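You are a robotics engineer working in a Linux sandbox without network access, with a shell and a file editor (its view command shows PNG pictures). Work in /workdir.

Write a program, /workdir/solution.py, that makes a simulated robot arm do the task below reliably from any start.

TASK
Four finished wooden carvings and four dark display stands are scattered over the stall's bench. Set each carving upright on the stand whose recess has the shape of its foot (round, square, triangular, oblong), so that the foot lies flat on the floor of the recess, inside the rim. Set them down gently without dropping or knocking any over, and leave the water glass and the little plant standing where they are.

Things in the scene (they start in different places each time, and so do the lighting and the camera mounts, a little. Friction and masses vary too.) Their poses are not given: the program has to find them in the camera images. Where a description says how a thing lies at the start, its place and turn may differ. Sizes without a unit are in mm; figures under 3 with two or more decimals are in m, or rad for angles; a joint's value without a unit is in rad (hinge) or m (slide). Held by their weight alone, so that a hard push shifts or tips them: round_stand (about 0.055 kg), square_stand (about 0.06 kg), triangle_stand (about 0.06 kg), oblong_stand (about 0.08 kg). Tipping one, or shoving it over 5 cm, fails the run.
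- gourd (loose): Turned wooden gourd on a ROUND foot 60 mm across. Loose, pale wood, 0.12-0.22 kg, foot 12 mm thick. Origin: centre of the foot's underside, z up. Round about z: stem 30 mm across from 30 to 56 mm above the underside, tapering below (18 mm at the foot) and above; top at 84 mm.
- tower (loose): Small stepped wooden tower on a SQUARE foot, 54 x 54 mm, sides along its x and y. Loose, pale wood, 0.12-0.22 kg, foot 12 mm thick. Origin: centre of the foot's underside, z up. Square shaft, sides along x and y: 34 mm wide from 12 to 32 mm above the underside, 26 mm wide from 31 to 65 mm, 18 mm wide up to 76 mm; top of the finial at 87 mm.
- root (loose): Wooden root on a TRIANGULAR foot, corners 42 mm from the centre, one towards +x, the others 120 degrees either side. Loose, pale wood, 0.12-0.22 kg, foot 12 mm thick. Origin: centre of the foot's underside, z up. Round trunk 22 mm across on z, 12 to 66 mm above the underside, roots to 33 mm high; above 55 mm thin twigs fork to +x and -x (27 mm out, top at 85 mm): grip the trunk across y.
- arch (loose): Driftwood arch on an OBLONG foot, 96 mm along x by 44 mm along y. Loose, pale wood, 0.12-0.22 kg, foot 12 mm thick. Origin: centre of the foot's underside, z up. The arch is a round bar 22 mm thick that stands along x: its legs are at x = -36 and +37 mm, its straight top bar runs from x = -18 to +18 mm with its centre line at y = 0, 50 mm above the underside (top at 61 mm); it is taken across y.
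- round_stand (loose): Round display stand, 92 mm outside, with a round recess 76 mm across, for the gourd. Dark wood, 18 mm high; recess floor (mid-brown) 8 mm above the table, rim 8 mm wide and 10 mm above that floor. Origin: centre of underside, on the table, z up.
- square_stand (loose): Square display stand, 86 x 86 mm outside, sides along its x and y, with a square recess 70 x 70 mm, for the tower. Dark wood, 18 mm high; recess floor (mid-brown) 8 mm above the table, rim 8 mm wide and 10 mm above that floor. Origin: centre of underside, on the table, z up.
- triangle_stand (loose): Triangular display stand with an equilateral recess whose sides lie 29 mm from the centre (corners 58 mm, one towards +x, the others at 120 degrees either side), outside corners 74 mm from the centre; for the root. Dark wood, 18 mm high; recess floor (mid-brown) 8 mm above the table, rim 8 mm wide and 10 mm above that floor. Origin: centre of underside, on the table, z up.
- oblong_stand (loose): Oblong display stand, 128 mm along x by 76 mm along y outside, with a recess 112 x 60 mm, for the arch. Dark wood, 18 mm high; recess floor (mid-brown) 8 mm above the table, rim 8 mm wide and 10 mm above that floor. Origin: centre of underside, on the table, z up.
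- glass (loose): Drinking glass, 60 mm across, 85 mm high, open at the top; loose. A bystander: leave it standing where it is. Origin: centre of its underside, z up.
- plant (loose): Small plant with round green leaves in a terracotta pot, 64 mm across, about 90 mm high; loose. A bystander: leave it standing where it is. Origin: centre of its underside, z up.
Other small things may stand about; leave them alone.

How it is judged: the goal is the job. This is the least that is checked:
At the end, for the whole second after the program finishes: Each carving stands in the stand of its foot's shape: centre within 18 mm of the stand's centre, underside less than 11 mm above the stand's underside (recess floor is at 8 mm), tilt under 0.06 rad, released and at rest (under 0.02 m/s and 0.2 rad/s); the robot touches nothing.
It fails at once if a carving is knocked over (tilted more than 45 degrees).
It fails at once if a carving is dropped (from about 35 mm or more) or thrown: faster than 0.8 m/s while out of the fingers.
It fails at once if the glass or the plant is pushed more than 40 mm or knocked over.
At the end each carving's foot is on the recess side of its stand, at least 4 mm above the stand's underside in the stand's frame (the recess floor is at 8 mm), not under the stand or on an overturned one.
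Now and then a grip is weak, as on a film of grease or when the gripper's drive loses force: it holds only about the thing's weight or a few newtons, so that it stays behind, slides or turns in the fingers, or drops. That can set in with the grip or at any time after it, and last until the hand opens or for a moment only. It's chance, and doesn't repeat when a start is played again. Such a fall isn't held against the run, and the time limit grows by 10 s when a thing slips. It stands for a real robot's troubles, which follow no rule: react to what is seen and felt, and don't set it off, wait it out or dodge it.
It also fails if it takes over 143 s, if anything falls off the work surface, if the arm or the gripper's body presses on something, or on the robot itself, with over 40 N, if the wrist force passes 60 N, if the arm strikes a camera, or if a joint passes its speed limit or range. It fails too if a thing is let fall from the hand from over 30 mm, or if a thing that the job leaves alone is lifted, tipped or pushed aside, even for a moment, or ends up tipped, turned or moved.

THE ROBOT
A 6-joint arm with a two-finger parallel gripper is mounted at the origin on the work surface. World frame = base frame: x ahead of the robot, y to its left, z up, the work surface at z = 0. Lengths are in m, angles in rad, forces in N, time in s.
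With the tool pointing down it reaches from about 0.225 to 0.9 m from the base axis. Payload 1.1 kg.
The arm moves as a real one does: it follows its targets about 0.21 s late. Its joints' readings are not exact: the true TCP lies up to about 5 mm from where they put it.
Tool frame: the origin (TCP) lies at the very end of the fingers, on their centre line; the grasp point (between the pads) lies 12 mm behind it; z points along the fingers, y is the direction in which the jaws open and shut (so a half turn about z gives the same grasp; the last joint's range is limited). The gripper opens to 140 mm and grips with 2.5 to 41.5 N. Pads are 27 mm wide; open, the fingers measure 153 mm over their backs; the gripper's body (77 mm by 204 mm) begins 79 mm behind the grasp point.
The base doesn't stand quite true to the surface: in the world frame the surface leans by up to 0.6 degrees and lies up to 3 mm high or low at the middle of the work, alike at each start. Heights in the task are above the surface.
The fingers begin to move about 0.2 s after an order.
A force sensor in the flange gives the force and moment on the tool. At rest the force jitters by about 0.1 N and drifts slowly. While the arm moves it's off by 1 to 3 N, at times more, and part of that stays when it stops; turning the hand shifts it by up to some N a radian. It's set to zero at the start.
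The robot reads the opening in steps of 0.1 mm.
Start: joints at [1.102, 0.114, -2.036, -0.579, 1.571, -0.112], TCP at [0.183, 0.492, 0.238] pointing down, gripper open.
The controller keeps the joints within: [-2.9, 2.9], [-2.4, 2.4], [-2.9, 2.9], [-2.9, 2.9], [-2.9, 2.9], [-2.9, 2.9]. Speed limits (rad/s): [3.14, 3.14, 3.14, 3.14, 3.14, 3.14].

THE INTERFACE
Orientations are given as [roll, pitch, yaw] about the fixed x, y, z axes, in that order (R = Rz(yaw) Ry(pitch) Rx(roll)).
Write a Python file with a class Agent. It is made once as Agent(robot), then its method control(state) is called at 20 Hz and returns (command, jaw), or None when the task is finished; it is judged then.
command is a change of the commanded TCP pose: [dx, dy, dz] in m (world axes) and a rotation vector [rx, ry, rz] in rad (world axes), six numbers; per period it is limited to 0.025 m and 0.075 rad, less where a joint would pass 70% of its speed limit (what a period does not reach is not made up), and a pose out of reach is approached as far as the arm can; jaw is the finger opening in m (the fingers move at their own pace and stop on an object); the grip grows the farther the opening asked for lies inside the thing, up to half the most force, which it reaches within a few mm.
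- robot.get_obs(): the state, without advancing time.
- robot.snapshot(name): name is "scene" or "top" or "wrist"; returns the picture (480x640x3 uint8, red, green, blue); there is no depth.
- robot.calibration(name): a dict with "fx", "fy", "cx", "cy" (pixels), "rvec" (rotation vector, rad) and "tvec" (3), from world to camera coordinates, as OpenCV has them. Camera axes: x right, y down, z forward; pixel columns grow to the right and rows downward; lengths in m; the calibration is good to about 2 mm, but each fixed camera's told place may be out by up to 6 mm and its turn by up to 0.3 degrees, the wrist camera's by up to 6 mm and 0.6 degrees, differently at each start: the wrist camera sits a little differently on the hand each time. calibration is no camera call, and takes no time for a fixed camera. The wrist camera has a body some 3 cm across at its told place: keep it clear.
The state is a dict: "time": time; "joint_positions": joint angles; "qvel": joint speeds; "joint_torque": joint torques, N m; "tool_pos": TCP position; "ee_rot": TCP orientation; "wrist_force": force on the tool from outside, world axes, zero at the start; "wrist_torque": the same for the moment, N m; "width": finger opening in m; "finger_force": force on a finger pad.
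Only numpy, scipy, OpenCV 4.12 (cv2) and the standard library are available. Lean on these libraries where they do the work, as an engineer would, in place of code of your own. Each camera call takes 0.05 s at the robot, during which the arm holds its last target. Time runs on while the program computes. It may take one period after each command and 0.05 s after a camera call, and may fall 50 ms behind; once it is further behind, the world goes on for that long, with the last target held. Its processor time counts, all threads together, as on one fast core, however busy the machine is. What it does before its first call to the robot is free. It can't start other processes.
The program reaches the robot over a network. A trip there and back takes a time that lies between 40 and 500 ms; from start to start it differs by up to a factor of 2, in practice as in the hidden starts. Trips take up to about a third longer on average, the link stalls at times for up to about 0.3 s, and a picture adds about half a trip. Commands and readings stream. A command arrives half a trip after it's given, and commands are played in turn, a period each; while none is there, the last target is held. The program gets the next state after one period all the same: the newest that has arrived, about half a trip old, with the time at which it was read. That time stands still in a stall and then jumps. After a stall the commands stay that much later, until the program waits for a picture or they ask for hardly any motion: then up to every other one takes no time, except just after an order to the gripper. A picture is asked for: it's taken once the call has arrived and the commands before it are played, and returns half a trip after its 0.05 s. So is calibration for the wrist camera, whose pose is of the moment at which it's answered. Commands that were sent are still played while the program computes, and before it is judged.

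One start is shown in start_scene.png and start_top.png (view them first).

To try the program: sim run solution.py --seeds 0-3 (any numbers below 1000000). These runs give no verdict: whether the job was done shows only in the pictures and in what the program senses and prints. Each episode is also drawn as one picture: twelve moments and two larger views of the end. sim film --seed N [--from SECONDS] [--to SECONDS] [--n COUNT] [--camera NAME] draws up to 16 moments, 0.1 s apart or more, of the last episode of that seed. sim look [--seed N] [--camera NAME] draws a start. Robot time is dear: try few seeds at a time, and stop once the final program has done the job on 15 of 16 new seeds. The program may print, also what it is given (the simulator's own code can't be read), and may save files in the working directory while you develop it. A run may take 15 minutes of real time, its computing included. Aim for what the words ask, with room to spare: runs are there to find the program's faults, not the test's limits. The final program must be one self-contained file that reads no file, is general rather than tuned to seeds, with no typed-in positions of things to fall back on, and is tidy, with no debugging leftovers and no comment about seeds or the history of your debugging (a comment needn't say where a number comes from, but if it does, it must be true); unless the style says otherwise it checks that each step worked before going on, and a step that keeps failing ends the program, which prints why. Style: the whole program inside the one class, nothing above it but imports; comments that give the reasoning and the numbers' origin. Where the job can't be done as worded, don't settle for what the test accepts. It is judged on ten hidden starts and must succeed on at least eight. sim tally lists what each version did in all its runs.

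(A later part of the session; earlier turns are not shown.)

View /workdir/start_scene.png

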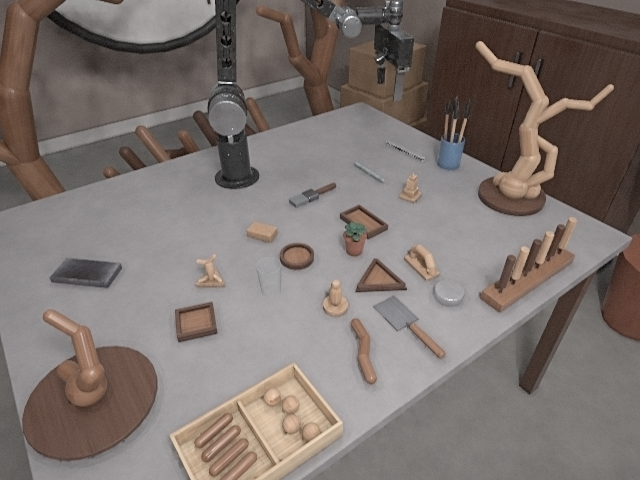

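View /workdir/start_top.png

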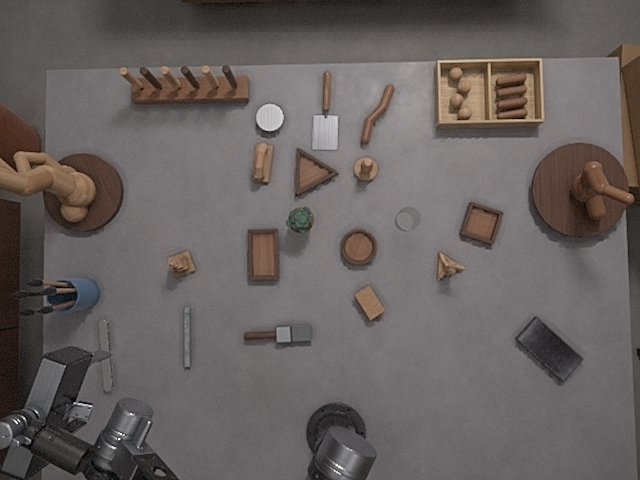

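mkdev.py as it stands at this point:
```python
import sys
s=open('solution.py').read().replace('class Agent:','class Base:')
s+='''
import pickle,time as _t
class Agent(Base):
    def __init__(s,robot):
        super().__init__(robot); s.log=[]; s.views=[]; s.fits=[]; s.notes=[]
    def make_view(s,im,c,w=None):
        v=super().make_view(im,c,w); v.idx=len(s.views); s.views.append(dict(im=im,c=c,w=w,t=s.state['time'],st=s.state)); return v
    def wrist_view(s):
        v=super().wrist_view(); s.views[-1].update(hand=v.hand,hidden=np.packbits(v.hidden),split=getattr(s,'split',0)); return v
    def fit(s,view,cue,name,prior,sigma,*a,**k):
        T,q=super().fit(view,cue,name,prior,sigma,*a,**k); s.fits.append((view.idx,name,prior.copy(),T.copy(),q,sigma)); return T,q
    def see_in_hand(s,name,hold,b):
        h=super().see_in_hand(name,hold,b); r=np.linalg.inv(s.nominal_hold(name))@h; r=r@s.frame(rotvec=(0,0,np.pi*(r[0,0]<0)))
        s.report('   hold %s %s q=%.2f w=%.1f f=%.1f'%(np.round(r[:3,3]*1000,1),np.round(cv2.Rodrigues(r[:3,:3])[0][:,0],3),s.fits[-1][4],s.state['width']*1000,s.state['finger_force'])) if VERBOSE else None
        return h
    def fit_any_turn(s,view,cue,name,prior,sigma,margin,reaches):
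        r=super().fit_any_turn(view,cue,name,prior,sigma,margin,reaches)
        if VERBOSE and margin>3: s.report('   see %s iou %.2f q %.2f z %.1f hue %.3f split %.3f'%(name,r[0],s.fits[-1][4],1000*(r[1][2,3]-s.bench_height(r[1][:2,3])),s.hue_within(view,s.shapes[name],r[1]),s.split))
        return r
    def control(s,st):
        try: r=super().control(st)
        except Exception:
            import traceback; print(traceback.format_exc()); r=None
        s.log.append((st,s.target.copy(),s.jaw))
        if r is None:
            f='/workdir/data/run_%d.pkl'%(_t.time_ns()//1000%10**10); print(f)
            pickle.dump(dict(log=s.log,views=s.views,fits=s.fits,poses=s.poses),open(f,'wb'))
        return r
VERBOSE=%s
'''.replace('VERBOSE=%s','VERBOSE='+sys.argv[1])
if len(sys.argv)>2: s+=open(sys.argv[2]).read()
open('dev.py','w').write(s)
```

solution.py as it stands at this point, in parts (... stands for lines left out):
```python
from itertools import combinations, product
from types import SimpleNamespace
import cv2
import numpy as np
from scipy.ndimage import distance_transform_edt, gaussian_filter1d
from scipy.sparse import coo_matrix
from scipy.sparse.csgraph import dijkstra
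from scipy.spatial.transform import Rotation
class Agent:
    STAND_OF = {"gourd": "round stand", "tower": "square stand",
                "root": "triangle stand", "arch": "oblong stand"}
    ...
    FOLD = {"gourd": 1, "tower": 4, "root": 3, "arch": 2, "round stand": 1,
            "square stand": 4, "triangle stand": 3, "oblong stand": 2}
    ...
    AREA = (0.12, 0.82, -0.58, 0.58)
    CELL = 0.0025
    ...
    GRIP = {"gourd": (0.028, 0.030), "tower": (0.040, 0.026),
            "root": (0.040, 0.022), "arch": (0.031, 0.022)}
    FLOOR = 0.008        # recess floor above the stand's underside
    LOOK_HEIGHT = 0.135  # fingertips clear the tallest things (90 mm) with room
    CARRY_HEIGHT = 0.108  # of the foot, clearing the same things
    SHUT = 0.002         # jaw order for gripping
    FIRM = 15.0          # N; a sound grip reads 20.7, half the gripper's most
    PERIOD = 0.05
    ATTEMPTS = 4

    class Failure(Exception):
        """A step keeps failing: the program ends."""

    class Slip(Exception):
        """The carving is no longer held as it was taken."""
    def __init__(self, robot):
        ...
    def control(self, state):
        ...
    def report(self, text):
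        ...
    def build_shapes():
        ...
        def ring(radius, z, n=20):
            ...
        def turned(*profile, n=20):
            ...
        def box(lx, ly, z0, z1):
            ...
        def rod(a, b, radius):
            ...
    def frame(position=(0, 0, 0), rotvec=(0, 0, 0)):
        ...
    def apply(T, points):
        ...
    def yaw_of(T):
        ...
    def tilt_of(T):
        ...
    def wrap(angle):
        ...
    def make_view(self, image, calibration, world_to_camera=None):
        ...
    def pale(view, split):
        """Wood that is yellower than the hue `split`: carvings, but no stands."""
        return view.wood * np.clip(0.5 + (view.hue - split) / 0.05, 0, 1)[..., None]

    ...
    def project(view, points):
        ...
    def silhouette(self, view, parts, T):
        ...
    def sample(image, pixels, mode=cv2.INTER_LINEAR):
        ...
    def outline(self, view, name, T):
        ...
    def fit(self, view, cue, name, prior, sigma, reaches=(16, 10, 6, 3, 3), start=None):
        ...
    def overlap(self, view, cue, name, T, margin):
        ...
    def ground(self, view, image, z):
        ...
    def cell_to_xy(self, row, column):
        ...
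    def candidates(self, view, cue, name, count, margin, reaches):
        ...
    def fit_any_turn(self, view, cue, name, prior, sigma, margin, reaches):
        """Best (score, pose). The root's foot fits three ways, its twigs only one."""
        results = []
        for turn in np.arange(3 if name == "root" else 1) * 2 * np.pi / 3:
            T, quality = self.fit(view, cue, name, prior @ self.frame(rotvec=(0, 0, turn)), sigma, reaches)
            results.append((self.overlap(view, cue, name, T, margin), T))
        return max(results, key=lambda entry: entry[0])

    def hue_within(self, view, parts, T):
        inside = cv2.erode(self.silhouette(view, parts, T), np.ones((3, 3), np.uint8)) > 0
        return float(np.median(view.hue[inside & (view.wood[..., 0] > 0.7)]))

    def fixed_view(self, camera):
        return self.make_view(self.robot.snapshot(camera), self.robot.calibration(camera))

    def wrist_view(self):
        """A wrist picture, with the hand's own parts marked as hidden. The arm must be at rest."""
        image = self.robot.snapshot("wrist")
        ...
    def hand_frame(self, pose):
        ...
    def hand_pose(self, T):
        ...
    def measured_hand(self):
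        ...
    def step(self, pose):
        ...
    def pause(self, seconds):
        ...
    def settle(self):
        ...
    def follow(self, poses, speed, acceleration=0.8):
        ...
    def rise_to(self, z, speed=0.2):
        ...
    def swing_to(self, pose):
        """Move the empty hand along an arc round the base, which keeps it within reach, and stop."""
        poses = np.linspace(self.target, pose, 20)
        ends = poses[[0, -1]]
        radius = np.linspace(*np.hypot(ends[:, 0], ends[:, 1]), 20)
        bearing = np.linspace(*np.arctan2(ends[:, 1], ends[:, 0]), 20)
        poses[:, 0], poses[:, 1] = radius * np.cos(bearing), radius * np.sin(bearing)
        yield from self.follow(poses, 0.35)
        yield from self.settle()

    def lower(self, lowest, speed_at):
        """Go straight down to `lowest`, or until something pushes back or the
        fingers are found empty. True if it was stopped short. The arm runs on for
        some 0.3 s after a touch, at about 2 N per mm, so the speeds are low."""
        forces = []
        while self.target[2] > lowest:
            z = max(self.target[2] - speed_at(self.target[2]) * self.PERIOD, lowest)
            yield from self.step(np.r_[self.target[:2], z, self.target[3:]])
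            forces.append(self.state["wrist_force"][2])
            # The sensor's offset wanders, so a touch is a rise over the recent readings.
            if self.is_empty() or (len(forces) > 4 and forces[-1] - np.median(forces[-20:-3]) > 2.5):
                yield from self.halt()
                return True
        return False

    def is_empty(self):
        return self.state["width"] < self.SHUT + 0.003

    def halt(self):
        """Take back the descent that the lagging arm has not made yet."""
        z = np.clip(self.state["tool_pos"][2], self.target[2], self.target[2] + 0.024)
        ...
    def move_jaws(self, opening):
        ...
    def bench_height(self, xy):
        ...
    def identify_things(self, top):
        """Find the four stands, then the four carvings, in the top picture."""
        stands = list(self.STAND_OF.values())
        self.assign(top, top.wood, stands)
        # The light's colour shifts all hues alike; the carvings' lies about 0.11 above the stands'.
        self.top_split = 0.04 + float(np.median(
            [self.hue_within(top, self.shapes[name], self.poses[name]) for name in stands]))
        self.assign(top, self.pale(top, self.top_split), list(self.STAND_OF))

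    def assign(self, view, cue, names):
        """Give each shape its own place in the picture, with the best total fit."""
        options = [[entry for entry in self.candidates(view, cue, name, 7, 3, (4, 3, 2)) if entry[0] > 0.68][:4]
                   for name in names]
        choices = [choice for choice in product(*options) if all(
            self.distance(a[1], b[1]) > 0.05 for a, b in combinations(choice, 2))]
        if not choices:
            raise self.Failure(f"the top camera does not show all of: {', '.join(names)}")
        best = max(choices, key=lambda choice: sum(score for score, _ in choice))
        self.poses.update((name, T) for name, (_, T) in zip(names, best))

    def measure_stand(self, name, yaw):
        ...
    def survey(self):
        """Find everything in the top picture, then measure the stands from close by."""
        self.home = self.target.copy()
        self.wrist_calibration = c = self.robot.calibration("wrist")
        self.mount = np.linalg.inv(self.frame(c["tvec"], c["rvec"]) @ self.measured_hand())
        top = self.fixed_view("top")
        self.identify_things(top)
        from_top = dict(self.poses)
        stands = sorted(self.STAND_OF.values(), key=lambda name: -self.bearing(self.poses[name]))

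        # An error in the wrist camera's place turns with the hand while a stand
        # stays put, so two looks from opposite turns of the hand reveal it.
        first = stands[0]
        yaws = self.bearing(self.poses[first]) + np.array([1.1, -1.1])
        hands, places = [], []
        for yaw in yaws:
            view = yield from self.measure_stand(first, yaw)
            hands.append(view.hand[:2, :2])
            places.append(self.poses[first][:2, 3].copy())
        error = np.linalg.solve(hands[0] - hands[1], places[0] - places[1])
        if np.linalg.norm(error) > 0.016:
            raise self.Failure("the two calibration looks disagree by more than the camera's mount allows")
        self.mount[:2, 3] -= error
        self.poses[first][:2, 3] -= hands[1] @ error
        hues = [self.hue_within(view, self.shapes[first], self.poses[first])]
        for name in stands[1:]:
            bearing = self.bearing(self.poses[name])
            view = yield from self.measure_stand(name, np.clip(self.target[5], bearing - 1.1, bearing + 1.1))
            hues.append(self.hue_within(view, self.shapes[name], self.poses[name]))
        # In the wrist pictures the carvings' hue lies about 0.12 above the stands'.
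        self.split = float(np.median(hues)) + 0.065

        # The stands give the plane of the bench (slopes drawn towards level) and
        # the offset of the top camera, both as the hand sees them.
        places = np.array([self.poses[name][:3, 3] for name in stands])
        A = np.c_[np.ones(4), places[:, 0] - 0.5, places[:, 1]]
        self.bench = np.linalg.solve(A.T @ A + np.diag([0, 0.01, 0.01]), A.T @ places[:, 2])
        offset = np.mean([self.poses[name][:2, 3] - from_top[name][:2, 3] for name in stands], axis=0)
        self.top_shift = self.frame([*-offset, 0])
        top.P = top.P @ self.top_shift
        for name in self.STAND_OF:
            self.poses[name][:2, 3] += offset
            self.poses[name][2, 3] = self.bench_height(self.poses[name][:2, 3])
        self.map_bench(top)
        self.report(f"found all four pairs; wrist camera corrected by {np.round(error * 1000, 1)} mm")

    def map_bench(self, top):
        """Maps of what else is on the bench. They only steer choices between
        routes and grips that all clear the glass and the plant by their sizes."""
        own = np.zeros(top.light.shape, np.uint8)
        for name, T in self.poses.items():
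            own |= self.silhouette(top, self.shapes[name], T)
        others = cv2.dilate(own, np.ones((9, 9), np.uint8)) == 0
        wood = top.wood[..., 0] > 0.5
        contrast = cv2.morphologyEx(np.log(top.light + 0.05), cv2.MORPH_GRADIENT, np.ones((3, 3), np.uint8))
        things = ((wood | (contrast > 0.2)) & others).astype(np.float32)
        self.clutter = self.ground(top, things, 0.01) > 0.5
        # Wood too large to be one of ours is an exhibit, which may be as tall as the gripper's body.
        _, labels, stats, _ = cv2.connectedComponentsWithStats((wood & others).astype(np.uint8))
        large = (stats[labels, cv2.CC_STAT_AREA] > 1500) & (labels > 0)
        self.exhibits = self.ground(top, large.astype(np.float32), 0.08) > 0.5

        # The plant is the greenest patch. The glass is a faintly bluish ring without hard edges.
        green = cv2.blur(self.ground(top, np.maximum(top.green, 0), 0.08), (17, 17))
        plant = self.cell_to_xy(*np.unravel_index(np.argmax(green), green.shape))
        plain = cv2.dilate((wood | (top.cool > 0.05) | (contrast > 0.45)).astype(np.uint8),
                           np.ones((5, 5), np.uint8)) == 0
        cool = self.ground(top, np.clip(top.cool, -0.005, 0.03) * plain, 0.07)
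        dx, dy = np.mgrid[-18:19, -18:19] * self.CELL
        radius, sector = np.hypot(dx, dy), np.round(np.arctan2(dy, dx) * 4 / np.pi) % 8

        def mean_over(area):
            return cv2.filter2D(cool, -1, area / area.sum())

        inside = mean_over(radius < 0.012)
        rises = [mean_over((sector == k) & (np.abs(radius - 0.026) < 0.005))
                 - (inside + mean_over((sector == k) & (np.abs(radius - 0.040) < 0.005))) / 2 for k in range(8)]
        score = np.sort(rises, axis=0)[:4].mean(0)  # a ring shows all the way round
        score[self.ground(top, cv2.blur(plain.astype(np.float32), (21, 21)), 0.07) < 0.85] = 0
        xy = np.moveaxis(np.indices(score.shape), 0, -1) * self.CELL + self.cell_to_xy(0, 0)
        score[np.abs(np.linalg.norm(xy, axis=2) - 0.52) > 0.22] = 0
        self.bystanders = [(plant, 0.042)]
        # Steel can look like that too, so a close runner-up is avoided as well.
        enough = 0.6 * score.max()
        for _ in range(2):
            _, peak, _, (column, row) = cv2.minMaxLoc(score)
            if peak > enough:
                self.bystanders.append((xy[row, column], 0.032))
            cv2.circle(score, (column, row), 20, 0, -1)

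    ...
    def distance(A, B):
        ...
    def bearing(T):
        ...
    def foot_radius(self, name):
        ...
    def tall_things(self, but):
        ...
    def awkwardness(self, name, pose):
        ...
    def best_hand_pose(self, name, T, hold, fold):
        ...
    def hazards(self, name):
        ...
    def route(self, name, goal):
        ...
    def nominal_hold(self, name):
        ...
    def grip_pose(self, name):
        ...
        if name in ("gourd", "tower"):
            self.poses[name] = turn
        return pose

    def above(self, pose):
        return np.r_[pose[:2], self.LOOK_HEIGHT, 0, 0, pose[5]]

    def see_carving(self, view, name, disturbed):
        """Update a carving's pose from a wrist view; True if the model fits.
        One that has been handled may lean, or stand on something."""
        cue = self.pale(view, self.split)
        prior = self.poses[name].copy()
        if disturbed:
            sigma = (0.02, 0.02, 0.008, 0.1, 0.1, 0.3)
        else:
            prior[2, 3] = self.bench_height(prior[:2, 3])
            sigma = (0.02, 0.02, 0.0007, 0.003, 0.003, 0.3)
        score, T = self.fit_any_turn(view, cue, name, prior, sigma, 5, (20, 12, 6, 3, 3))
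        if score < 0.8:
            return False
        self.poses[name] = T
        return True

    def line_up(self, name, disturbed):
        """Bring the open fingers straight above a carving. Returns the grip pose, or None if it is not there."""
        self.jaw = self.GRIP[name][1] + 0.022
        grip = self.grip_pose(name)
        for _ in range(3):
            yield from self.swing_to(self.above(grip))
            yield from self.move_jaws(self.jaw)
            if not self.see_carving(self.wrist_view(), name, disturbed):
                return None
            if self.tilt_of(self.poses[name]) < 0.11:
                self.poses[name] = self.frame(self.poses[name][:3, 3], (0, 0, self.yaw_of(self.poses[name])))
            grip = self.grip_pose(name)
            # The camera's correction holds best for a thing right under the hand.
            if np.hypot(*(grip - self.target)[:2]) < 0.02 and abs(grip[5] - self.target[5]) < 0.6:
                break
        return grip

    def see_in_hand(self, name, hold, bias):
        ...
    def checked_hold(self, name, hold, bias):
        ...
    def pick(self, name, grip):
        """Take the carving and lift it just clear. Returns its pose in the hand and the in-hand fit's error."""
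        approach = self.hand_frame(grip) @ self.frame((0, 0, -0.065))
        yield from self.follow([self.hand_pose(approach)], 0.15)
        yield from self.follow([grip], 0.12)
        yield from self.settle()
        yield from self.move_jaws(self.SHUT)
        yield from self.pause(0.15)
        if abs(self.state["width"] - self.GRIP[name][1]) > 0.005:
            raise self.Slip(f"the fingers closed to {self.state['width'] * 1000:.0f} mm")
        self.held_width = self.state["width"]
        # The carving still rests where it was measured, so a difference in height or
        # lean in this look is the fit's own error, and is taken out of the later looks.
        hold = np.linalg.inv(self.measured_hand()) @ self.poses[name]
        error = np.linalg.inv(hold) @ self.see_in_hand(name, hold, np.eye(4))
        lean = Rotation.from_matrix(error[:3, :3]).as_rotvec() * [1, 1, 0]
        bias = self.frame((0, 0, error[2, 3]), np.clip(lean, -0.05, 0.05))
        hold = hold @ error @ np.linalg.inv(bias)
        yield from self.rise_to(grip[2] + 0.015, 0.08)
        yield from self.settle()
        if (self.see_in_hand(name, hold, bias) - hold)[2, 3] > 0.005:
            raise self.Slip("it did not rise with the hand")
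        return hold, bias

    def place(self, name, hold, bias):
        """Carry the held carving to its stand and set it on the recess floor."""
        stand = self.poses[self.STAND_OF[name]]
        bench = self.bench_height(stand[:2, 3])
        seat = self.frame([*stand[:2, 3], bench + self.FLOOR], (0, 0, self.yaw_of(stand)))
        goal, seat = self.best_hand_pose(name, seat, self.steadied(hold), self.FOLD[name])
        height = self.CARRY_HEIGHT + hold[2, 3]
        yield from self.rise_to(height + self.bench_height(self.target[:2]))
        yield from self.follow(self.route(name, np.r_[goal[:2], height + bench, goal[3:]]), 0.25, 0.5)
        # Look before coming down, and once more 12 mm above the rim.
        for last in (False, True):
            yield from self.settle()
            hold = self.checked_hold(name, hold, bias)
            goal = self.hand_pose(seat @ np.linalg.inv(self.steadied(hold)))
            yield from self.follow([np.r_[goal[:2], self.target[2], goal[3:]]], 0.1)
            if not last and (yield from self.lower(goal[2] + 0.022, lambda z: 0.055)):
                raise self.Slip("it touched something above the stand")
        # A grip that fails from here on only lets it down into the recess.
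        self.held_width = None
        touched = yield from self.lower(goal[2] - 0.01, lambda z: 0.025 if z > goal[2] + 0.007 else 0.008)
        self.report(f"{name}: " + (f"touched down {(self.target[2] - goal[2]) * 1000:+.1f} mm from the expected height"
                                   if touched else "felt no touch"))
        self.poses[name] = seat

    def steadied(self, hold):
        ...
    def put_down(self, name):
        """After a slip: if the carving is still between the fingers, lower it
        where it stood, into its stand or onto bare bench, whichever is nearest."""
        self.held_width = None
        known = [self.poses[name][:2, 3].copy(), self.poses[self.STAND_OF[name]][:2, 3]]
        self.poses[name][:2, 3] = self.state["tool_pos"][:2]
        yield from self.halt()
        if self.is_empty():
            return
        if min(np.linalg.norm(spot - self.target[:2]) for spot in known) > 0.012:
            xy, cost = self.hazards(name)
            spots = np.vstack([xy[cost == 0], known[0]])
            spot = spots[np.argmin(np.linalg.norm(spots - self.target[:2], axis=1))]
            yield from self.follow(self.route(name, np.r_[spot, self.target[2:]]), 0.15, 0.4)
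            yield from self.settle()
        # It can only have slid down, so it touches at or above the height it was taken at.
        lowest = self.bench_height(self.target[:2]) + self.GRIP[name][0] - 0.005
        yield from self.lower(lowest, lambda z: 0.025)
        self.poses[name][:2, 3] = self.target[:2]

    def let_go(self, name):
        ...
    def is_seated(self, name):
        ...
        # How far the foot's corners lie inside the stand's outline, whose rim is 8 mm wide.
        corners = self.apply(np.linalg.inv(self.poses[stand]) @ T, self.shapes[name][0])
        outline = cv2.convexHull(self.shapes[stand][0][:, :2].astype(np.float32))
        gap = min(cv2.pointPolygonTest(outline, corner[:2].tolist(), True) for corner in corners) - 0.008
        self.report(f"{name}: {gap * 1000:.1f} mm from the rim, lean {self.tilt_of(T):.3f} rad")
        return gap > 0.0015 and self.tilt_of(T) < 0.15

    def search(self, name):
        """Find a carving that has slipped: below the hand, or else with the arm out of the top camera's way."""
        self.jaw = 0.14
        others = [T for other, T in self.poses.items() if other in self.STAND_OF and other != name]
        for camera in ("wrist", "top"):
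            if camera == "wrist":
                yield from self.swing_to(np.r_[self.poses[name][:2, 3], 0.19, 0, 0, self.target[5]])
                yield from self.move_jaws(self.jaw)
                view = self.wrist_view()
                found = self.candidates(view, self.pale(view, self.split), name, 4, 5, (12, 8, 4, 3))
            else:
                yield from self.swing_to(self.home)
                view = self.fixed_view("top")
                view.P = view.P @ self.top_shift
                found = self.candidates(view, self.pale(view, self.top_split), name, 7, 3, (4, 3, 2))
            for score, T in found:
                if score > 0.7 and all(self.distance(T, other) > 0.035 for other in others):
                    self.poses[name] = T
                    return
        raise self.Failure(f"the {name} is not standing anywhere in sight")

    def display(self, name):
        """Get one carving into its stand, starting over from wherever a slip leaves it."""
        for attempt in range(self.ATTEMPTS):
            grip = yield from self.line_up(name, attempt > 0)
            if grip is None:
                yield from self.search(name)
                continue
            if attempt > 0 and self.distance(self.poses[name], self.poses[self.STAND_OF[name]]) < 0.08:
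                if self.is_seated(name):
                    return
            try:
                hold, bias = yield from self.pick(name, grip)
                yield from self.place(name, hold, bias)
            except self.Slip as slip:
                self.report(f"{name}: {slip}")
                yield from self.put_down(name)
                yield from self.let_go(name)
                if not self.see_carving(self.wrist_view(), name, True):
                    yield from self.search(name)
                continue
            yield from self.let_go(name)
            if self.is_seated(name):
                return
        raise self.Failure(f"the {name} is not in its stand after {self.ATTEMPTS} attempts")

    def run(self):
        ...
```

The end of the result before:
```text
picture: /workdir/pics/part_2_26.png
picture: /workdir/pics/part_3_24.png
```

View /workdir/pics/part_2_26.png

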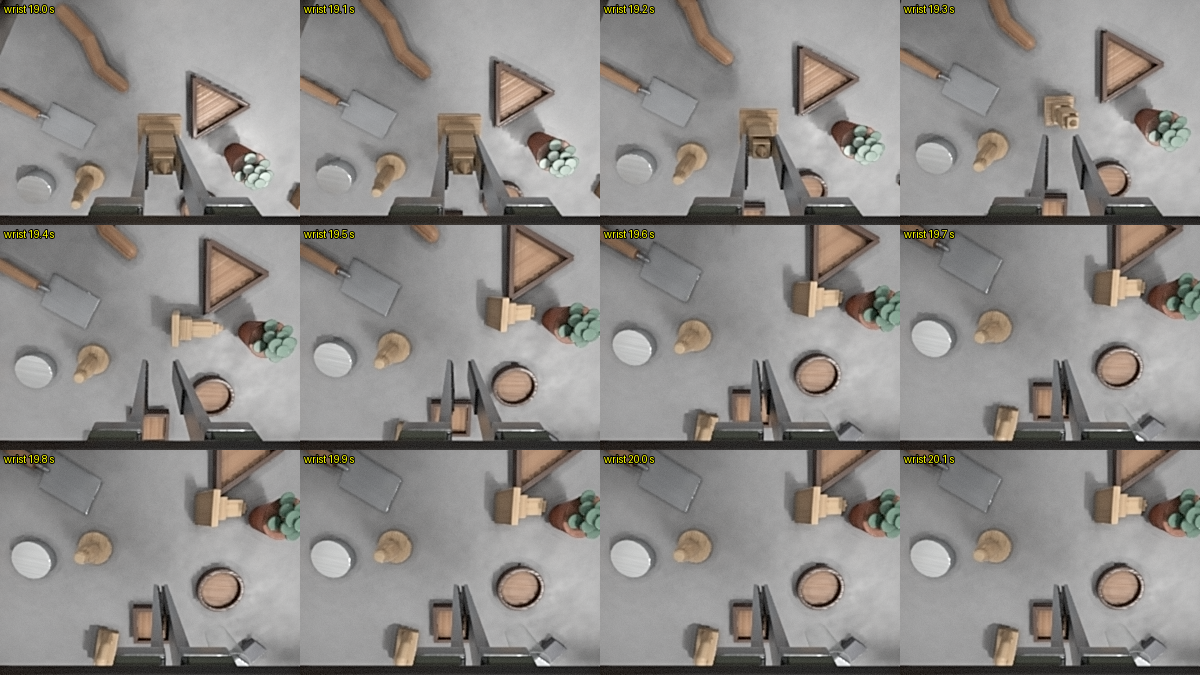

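```bash
cd /workdir; cat > t5.py <<'E'
import pickle,glob,numpy as np,cv2
from solution import Agent
D=[(d['top'],d['top_cal']) for d in [pickle.load(open(f,'rb')) for f in sorted(glob.glob('data/start*'))]]
D+=[(x['im'],x['c']) for x in [pickle.load(open(f,'rb'))['views'][0] for f in sorted(glob.glob('data/run_*'))[1:]]]
for im,c in D:
    A=Agent(None); v=A.make_view(im,c); A.identify_things(v)
    h=np.array([A.hue_within(v,A.shapes[n],T) for n,T in A.poses.items()])
    L=[np.median(v.light[cv2.erode(A.silhouette(v,A.shapes[n],T),np.ones((7,7),np.uint8))>0]) for n,T in A.poses.items()]
    print(h.round(2),'gap %.3f'%(np.median(h[4:])-np.median(h[:4])),np.round(L,2))
E
python3 t5.py
```

```text
[0.4  0.4  0.4  0.4  0.59 0.57 0.59 0.59] gap 0.189 [0.99 0.86 0.79 0.82 1.18 0.88 0.92 1.06]
[0.36 0.36 0.35 0.34 0.44 0.43 0.43 0.43] gap 0.079 [0.75 0.69 0.9  0.52 1.   0.88 0.92 0.88]
[0.42 0.42 0.41 0.41 0.56 0.55 0.57 0.57] gap 0.150 [0.77 0.82 0.99 0.76 1.05 0.98 0.87 1.03]
[0.39 0.39 0.39 0.39 0.46 0.46 0.47 0.46] gap 0.073 [0.79 0.74 0.89 0.84 0.88 0.91 1.07 1.08]
[0.42 0.4  0.41 0.4  0.55 0.53 0.55 0.54] gap 0.138 [0.77 0.74 0.82 0.68 0.77 0.61 0.89 0.8 ]
[0.37 0.38 0.36 0.38 0.48 0.47 0.48 0.48] gap 0.108 [0.66 0.92 0.77 0.82 0.82 0.97 1.06 0.77]
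[0.37 0.38 0.37 0.37 0.47 0.47 0.48 0.47] gap 0.102 [0.86 0.86 0.79 0.68 1.07 0.91 1.02 1.05]
[0.37 0.37 0.37 0.36 0.45 0.45 0.45 0.45] gap 0.080 [0.69 0.7  0.78 0.8  1.03 0.95 0.98 1.04]
[0.39 0.4  0.39 0.4  0.48 0.48 0.48 0.47] gap 0.084 [0.91 0.78 0.8  0.89 1.02 0.99 0.86 1.04]
[0.37 0.37 0.38 0.39 0.53 0.52 0.52 0.52] gap 0.144 [0.69 0.71 0.78 0.78 1.07 0.98 0.88 0.96]
[0.32 0.36 0.36 0.36 0.47 0.47 0.47 0.47] gap 0.107 [0.86 0.69 0.71 0.59 0.77 0.65 0.83 0.93]
[0.34 0.36 0.31 0.34 0.49 0.48 0.49 0.49] gap 0.149 [0.69 0.78 0.91 0.61 0.96 0.86 0.92 0.81]
[0.37 0.4  0.38 0.39 0.55 0.55 0.56 0.54] gap 0.166 [0.71 0.81 0.75 0.72 0.74 0.67 0.87 0.8 ]
[0.31 0.34 0.32 0.32 0.49 0.46 0.48 0.5 ] gap 0.171 [0.88 0.89 0.92 0.94 0.94 0.71 0.91 1.02]
[0.31 0.34 0.31 0.33 0.49 0.48 0.49 0.48] gap 0.162 [0.88 0.79 0.92 0.8  0.73 0.84 0.82 0.94]
[0.39 0.39 0.37 0.4  0.52 0.51 0.52 0.51] gap 0.121 [0.82 0.8  0.88 0.72 0.99 0.99 0.92 0.97]
[0.4  0.42 0.39 0.41 0.52 0.5  0.53 0.54] gap 0.122 [0.67 0.85 0.82 0.85 1.03 0.67 1.03 1.13]
[0.37 0.38 0.38 0.37 0.55 0.54 0.56 0.56] gap 0.181 [0.7  0.77 0.8  0.86 0.94 0.69 0.69 0.98]
[0.37 0.37 0.37 0.37 0.57 0.55 0.56 0.55] gap 0.187 [0.84 0.97 0.84 0.78 1.03 0.85 0.97 1.07]
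[0.35 0.34 0.37 0.36 0.49 0.45 0.47 0.47] gap 0.120 [0.82 1.04 0.74 0.79 0.97 0.71 0.8  0.59]
[0.4  0.39 0.39 0.4  0.55 0.55 0.58 0.57] gap 0.166 [0.74 0.86 0.68 0.77 0.91 0.76 0.92 0.95]
[0.35 0.37 0.36 0.37 0.45 0.45 0.45 0.45] gap 0.084 [0.86 0.9  0.86 0.81 1.05 0.81 0.95 1.07]
[0.41 0.43 0.42 0.42 0.55 0.53 0.55 0.55] gap 0.129 [0.7  0.71 0.86 0.85 1.04 1.   1.04 0.96]
```

```bash
cd /workdir; python3 - <<'E'
s=open('solution.py').read()
def rep(a,b):
    global s
    assert s.count(a)==1,(a,s.count(a)); s=s.replace(a,b)
def between(a,b,new):
    global s
    i=s.index(a); j=s.index(b,i); s=s[:i]+new+s[j:]
rep("(view.hue - split) / 0.05","(view.hue - split) / 0.04")
between("        # The light's colour shifts all hues alike","    def assign",'''        # Light and wood differ from start to start, but the carvings are always
        # yellower than the stands: by 0.07 to 0.19 in hue in the pictures I measured.
        stand_hue = self.hue_of(top, stands)
        self.top_split = stand_hue + 0.015
        cue = self.pale(top, self.top_split)
        for name in stands:
            cue[self.silhouette(top, self.shapes[name], self.poses[name]) > 0] = 0
        self.assign(top, cue, list(self.STAND_OF))
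        self.hue_gap = self.hue_of(top, self.STAND_OF) - stand_hue

''')
between("    def hue_within","    def fixed_view",'''    def hue_of(self, view, names):
        """Median hue of the wood of these things."""
        inside = sum(self.silhouette(view, self.shapes[name], self.poses[name]) for name in names)
        inside = cv2.erode(inside, np.ones((3, 3), np.uint8)) > 0
        return float(np.median(view.hue[inside & (view.wood[..., 0] > 0.7)]))

''')
rep("self.hue_within(view, self.shapes[first], self.poses[first])","self.hue_of(view, [first])")
rep("self.hue_within(view, self.shapes[name], self.poses[name])","self.hue_of(view, [name])")
rep('''        # In the wrist pictures the carvings' hue lies about 0.12 above the stands'.
        self.split = float(np.median(hues)) + 0.065
''','''        self.split = float(np.median(hues)) + self.hue_gap / 2
''')
rep('''        """Best (score, pose). The root's foot fits three ways, its twigs only one."""''','''        """Best (score, pose); the score, at most 1, is mostly overlap and partly edge fit.
        The root's foot fits three ways, its twigs only one."""''')
rep("results.append((self.overlap(view, cue, name, T, margin), T))","results.append((0.7 * self.overlap(view, cue, name, T, margin) + 0.3 * quality, T))")
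between("    def see_carving","    def line_up",'''    def see_carving(self, view, name, disturbed):
        """Update a carving's pose from a wrist view; True if the model fits.
        One that has been handled may lean, or stand on something."""
        cue = self.pale(view, self.split)
        T = self.poses[name]
        level = self.bench_height(T[:2, 3])
        if disturbed:
            score, T = self.fit_any_turn(view, cue, name, T, (0.02, 0.02, 0.008, 0.1, 0.1, 0.3),
                                         5, (20, 12, 6, 3, 3))
            if self.distance(T, self.poses[self.STAND_OF[name]]) < 0.02:
                level += self.FLOOR
        # One view gives lean to about 0.1 rad and height to about 7 mm; within
        # that, it stands flat on the bench or in its recess, which pins it better.
        if not disturbed or (self.tilt_of(T) < 0.12 and abs(T[2, 3] - level) < 0.009):
            flat = self.frame([*T[:2, 3], level], (0, 0, self.yaw_of(T)))
            score, T = self.fit_any_turn(view, cue, name, flat, (0.02, 0.02, 0.0007, 0.001, 0.001, 0.3),
                                         5, (20, 12, 6, 3, 3))
        if score < 0.8:
            return False
        self.poses[name] = T
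        return True

''')
between("            if self.tilt_of(self.poses[name]) < 0.11","            grip = self.grip_pose(name)\n            # The camera","")
between("    def lower(self","    def is_empty",'''    def feel_towards(self, pose, speed_at):
        """Move straight down to `pose`, or until something pushes back or the
        fingers are found empty. True if it was stopped short. The arm runs on for
        some 0.3 s after a touch, at about 2 N per mm, so the speeds, given as a
        function of the height left to go, are low."""
        forces = []
        while (left := self.target[2] - pose[2]) > 1e-6:
            share = min(speed_at(left) * self.PERIOD / left, 1)
            yield from self.step(self.target + share * (pose - self.target))
            forces.append(self.state["wrist_force"][2])
            # The sensor's offset wanders, so a touch is a rise over the recent readings.
            if self.is_empty() or (len(forces) > 4 and forces[-1] - np.median(forces[-20:-3]) > 2.5):
                yield from self.halt()
                return True
        return False

    @staticmethod
    def raised(pose, height):
        return pose + [0, 0, height, 0, 0, 0]

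''')
rep("self.lower(goal[2] + 0.022, lambda z: 0.055)","self.feel_towards(self.raised(goal, 0.022), lambda left: 0.055)")
rep("self.lower(goal[2] - 0.01, lambda z: 0.025 if z > goal[2] + 0.007 else 0.008)","self.feel_towards(self.raised(goal, -0.01), lambda left: 0.025 if left > 0.017 else 0.008)")
rep("self.lower(lowest, lambda z: 0.025)","self.feel_towards(self.raised(self.target, lowest - self.target[2]), lambda left: 0.025)")
rep('''        yield from self.follow([grip], 0.12)
''','''        yield from self.settle()
        if (yield from self.feel_towards(grip, lambda left: 0.055)):
            raise self.Slip("the open fingers touched something")
''')
rep("        if self.is_empty():\n            return\n","        if self.is_empty() or self.jaw > self.SHUT:\n            return\n")
rep("        self.poses[name][:2, 3] = self.state[\"tool_pos\"][:2]\n        yield from self.halt()","        self.poses[name] = self.frame([*self.state[\"tool_pos\"][:2], self.bench_height(self.target[:2])],\n                                      (0, 0, self.yaw_of(self.measured_hand() @ self.hold)))\n        yield from self.halt()")
rep("        approach = self.hand_frame(grip)","        self.hold = np.linalg.inv(self.hand_frame(grip)) @ self.poses[name]\n        approach = self.hand_frame(grip)")
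between("    def search","    def display",'''    def search(self, name):
        """Find a carving that has slipped: below the hand, or else with the arm out of the top camera's way."""
        self.jaw = 0.14
        for camera in ("wrist", "top"):
            if camera == "wrist":
                yield from self.swing_to(np.r_[self.poses[name][:2, 3], 0.19, 0, 0, self.target[5]])
                yield from self.move_jaws(self.jaw)
                view = self.wrist_view()
                cue, margin, reaches = self.pale(view, self.split), 5, (12, 8, 4, 3)
            else:
                yield from self.swing_to(self.home)
                view = self.fixed_view("top")
                view.P = view.P @ self.top_shift
                cue, margin, reaches = self.pale(view, self.top_split + self.hue_gap / 4), 3, (4, 3, 2)
            for score, T in self.candidates(view, cue, name, 7, margin, reaches):
                if score > 0.6 and not self.is_other_thing(name, T):
                    self.poses[name] = T
                    return
        raise self.Failure(f"the {name} is not standing anywhere in sight")

    def is_other_thing(self, name, T):
        """Is this the place of another carving, or of wood that has lain there from the start?"""
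        row, column = np.clip(np.round((T[:2, 3] - self.cell_to_xy(0, 0)) / self.CELL).astype(int),
                              0, np.array(self.other_wood.shape) - 1)
        return self.other_wood[row, column] or any(
            self.distance(T, self.poses[other]) < 0.04 for other in self.STAND_OF if other != name)

''')
rep("        # Wood too large to be","        self.other_wood = self.ground(top, (wood & others).astype(np.float32), 0.015) > 0.5\n        # Wood too large to be")
rep("ATTEMPTS = 4","ATTEMPTS = 5")
open('solution.py','w').write(s)
s=open('mkdev.py').read()
s=s.replace("hue %.3f split","split").replace("s.hue_within(view,s.shapes[name],r[1]),","")
open('mkdev.py','w').write(s)
s=open('t5.py').read()
s=s[:s.index("    h=np.array")]+'''    P=dict(A.poses); cue=A.pale(v,A.top_split)
    for n in A.STAND_OF.values(): cue[A.silhouette(v,A.shapes[n],P[n])>0]=0
    o=''
    for n in A.shapes:
        c=A.candidates(v,cue if n in A.STAND_OF else v.wood,n,7,3,(4,3,2))
        own=[s for s,T in c if A.distance(T,P[n])<.02]; oth=[s for s,T in c if A.distance(T,P[n])>.04]+[0]
        o+=' %s %.2f/%.2f'%(n[:3],own[0],oth[0])
    print(o,'%.3f'%A.hue_gap)
'''
open('t5.py','w').write(s)
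E
python3 t5.py; python3 mkdev.py 1 inject.py; sim run dev.py --seeds 24-25 | grep -v hold
```

```text
 gou 0.95/0.90 tow 0.95/0.88 roo 0.91/0.67 arc 0.94/0.75 rou 0.95/0.90 squ 0.96/0.75 tri 0.94/0.65 obl 0.96/0.74 0.187
 gou 0.98/0.90 tow 0.94/0.90 roo 0.92/0.68 arc 0.96/0.75 rou 0.99/0.84 squ 0.98/0.78 tri 0.95/0.66 obl 0.98/0.74 0.085
 gou 0.97/0.91 tow 0.94/0.86 roo 0.93/0.71 arc 0.97/0.74 rou 0.99/0.85 squ 0.97/0.79 tri 0.92/0.65 obl 0.98/0.74 0.150
 gou 0.98/0.91 tow 0.96/0.88 roo 0.92/0.69 arc 0.95/0.76 rou 0.95/0.88 squ 0.97/0.76 tri 0.93/0.65 obl 0.95/0.75 0.072
 gou 0.97/0.89 tow 0.96/0.88 roo 0.89/0.70 arc 0.96/0.74 rou 0.98/0.86 squ 0.96/0.79 tri 0.96/0.64 obl 0.98/0.74 0.139
 gou 0.98/0.90 tow 0.95/0.88 roo 0.94/0.70 arc 0.97/0.75 rou 0.98/0.85 squ 0.98/0.77 tri 0.96/0.65 obl 0.97/0.73 0.109
 gou 0.93/0.90 tow 0.95/0.85 roo 0.90/0.72 arc 0.95/0.78 rou 0.97/0.83 squ 0.96/0.80 tri 0.95/0.64 obl 0.97/0.74 0.099
 gou 0.96/0.91 tow 0.93/0.87 roo 0.89/0.70 arc 0.94/0.78 rou 0.97/0.87 squ 0.96/0.77 tri 0.95/0.65 obl 0.97/0.73 0.086
 gou 0.96/0.91 tow 0.93/0.87 roo 0.91/0.69 arc 0.95/0.74 rou 0.96/0.85 squ 0.98/0.80 tri 0.96/0.65 obl 0.98/0.74 0.082
 gou 0.97/0.90 tow 0.95/0.88 roo 0.92/0.67 arc 0.95/0.72 rou 0.96/0.89 squ 0.94/0.76 tri 0.95/0.65 obl 0.97/0.74 0.143
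 gou 0.98/0.90 tow 0.94/0.88 roo 0.92/0.69 arc 0.96/0.69 rou 0.92/0.85 squ 0.96/0.73 tri 0.95/0.65 obl 0.98/0.75 0.123
 gou 0.97/0.91 tow 0.97/0.88 roo 0.95/0.70 arc 0.93/0.74 rou 0.98/0.83 squ 0.98/0.79 tri 0.92/0.65 obl 0.99/0.74 0.160
 gou 0.94/0.90 tow 0.92/0.88 roo 0.90/0.72 arc 0.96/0.73 rou 0.96/0.88 squ 0.95/0.78 tri 0.95/0.65 obl 0.98/0.73 0.166
 gou 0.98/0.87 tow 0.86/0.86 roo 0.90/0.70 arc 0.94/0.71 rou 0.96/0.85 squ 0.97/0.77 tri 0.95/0.67 obl 0.96/0.74 0.171
 gou 0.96/0.89 tow 0.96/0.88 roo 0.92/0.70 arc 0.96/0.74 rou 0.97/0.83 squ 0.98/0.79 tri 0.96/0.64 obl 0.97/0.75 0.162
 gou 0.98/0.91 tow 0.95/0.87 roo 0.91/0.70 arc 0.98/0.76 rou 0.97/0.83 squ 0.98/0.77 tri 0.92/0.66 obl 0.98/0.75 0.124
 gou 0.93/0.87 tow 0.93/0.89 roo 0.89/0.71 arc 0.92/0.72 rou 0.98/0.83 squ 0.96/0.79 tri 0.95/0.65 obl 0.97/0.74 0.121
 gou 0.96/0.89 tow 0.96/0.86 roo 0.92/0.68 arc 0.95/0.75 rou 0.97/0.84 squ 0.98/0.78 tri 0.94/0.66 obl 0.98/0.74 0.179
 gou 0.96/0.90 tow 0.95/0.87 roo 0.91/0.69 arc 0.95/0.80 rou 0.98/0.85 squ 0.99/0.78 tri 0.95/0.64 obl 0.99/0.73 0.186
 gou 0.98/0.88 tow 0.90/0.88 roo 0.93/0.73 arc 0.96/0.76 rou 0.97/0.88 squ 0.91/0.78 tri 0.97/0.65 obl 0.97/0.73 0.122
 gou 0.96/0.86 tow 0.84/0.87 roo 0.88/0.71 arc 0.97/0.75 rou 0.98/0.90 squ 0.93/0.77 tri 0.96/0.65 obl 0.98/0.73 0.171
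 gou 0.98/0.88 tow 0.95/0.88 roo 0.91/0.68 arc 0.96/0.73 rou 0.95/0.85 squ 0.97/0.78 tri 0.95/0.65 obl 0.98/0.72 0.087
 gou 0.98/0.90 tow 0.97/0.88 roo 0.91/0.71 arc 0.95/0.76 rou 0.95/0.87 squ 0.96/0.77 tri 0.94/0.65 obl 0.94/0.73 0.129
seed 24: ran (100.36 s, 0.48 s of it while the program computed)
  peaks (forces smoothed over 0.04 s; joint_speed as a share of its limit): {'wrist_N': 10.03, 'joint_speed': 0.37}
  printed:
      11.0 s  found all four pairs; wrist camera corrected by [ 3.6 -5.7] mm
      12.9 s     see arch iou 0.94 q 0.86 z 0.2 split 0.488
      18.4 s  INJECT
      25.5 s  arch: touched down +1.9 mm from the expected height
      27.4 s     see arch iou 0.95 q 0.92 z 10.3 split 0.488
      27.4 s     see arch iou 0.93 q 0.86 z 8.1 split 0.488
      27.4 s  arch: 6.4 mm from the rim, lean 0.000 rad
      29.5 s     see root iou 0.96 q 0.67 z 0.3 split 0.488
      36.8 s  INJECT
      37.5 s  root: it is sliding out of the fingers
      38.7 s     see root iou 0.95 q 0.72 z 9.7 split 0.488
      38.7 s     see root iou 0.95 q 0.71 z 8.1 split 0.488
      39.6 s     see root iou 0.96 q 0.75 z 9.7 split 0.488
      39.6 s     see root iou 0.96 q 0.71 z 8.1 split 0.488
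      39.7 s     see root iou 0.95 q 0.75 z 9.9 split 0.488
      39.7 s     see root iou 0.95 q 0.69 z 8.2 split 0.488
      39.7 s  root: 0.5 mm from the rim, lean 0.000 rad
      50.3 s  root: touched down +0.2 mm from the expected height
      52.2 s     see root iou 0.95 q 0.70 z 13.3 split 0.488
      52.2 s     see root iou 0.95 q 0.67 z 8.3 split 0.488
      52.2 s  root: 6.7 mm from the rim, lean 0.000 rad
      55.2 s     see tower iou 0.97 q 1.00 z 0.1 split 0.488
      61.9 s  INJECT
      62.5 s  tower: it is sliding out of the fingers
      63.8 s     see tower iou 0.00 q 0.00 z 0.4 split 0.488
      63.8 s     see tower iou 0.00 q 0.00 z 0.0 split 0.488
      65.1 s     see tower iou 0.95 q 0.99 z 4.7 split 0.488
      65.1 s     see tower iou 0.62 q 0.32 z 4.7 split 0.488
      65.1 s     see tower iou 0.58 q 0.28 z 6.0 split 0.488
      65.1 s     see tower iou 0.00 q 0.00 z 4.1 split 0.488
      65.1 s     see tower iou 0.61 q 0.32 z 4.1 split 0.488
      65.1 s     see tower iou 0.00 q 0.00 z 1.7 split 0.488
      65.1 s     see tower iou 0.11 q 0.15 z 2.1 split 0.488
      66.5 s     see tower iou 0.96 q 0.97 z 4.6 split 0.488
      66.5 s     see tower iou 0.97 q 1.00 z 0.1 split 0.488
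      78.5 s  tower: touched down -1.0 mm from the expected height
      80.4 s     see tower iou 0.96 q 0.98 z 11.6 split 0.488
      80.4 s     see tower iou 0.96 q 0.97 z 8.1 split 0.488
      80.4 s  tower: 6.7 mm from the rim, lean 0.000 rad
      83.7 s     see gourd iou 0.97 q 0.97 z 0.4 split 0.488
      90.3 s  INJECT
      92.7 s  gourd: it has shifted in the fingers; allowing for that
      96.9 s  gourd: touched down -0.7 mm from the expected height
      99.0 s     see gourd iou 0.98 q 1.00 z 14.3 split 0.488
      99.0 s     see gourd iou 0.98 q 0.98 z 8.4 split 0.488
      99.0 s  gourd: 7.3 mm from the rim, lean 0.000 rad
      99.0 s  all four carvings stand in their stands
    /workdir/data/run_2639088795.pkl
seed 25: ran (42.2 s, 1.23 s of it while the program computed)
  peaks (forces smoothed over 0.04 s; joint_speed as a share of its limit): {'wrist_N': 2.72, 'joint_speed': 0.37}
  printed:
      10.9 s  found all four pairs; wrist camera corrected by [-3.7 -5.4] mm
      12.9 s     see root iou 0.96 q 0.76 z 0.3 split 0.414
      18.2 s  INJECT
      18.9 s  root: it is sliding out of the fingers
      20.1 s     see root iou 0.00 q 0.00 z 0.4 split 0.414
      20.1 s     see root iou 0.00 q 0.00 z 0.0 split 0.414
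      21.5 s     see root iou 0.71 q 0.44 z 4.8 split 0.414
      21.5 s     see root iou 0.70 q 0.52 z 4.3 split 0.414
      21.5 s     see root iou 0.38 q 0.26 z 4.5 split 0.414
      23.9 s     see root iou 0.58 q 0.28 z 8.7 split 0.414
      25.2 s     see root iou 0.64 q 0.24 z 4.8 split 0.414
      25.2 s     see root iou 0.58 q 0.25 z 4.3 split 0.414
      25.2 s     see root iou 0.57 q 0.28 z 5.8 split 0.414
      25.2 s     see root iou 0.51 q 0.23 z 6.0 split 0.414
      25.2 s     see root iou 0.58 q 0.28 z 5.2 split 0.414
      25.2 s     see root iou 0.58 q 0.25 z 4.7 split 0.414
      25.2 s     see root iou 0.41 q 0.21 z 4.3 split 0.414
      33.8 s     see root iou 0.71 q 0.58 z -3.4 split 0.414
      35.1 s     see root iou 0.71 q 0.58 z 4.3 split 0.414
      35.1 s     see root iou 0.62 q 0.26 z 4.5 split 0.414
      35.1 s     see root iou 0.59 q 0.27 z 4.5 split 0.414
      35.1 s     see root iou 0.58 q 0.22 z 4.6 split 0.414
      35.1 s     see root iou 0.48 q 0.27 z 5.3 split 0.414
      35.1 s     see root iou 0.38 q 0.28 z 4.4 split 0.414
      35.1 s     see root iou 0.56 q 0.21 z 5.0 split 0.414
      36.6 s     see root iou 0.72 q 0.55 z 1.4 split 0.414
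      37.8 s     see root iou 0.72 q 0.54 z 4.2 split 0.414
      37.8 s     see root iou 0.59 q 0.24 z 4.6 split 0.414
      37.8 s     see root iou 0.53 q 0.28 z 4.9 split 0.414
      37.8 s     see root iou 0.58 q 0.23 z 4.6 split 0.414
      37.8 s     see root iou 0.48 q 0.26 z 5.2 split 0.414
      37.8 s     see root iou 0.37 q 0.24 z 4.3 split 0.414
      37.8 s     see root iou 0.55 q 0.20 z 5.0 split 0.414
      39.4 s     see root iou 0.72 q 0.60 z 0.7 split 0.414
      39.4 s     see root iou 0.72 q 0.50 z -0.0 split 0.414
      40.7 s     see root iou 0.70 q 0.52 z 4.3 split 0.414
      40.7 s     see root iou 0.63 q 0.27 z 4.8 split 0.414
      40.7 s     see root iou 0.53 q 0.29 z 4.9 split 0.414
      40.7 s     see root iou 0.57 q 0.22 z 4.6 split 0.414
      40.7 s     see root iou 0.36 q 0.22 z 4.4 split 0.414
      40.7 s     see root iou 0.52 q 0.22 z 5.4 split 0.414
      40.7 s     see root iou 0.00 q 0.00 z 5.8 split 0.414
    Stopped: the root is not in its stand after 5 attempts
    /workdir/data/run_2501695548.pkl
seed 24 drawn, picture: /workdir/pics/film_30_24.png
seed 25 drawn, picture: /workdir/pics/film_30_25.png
2 run
```

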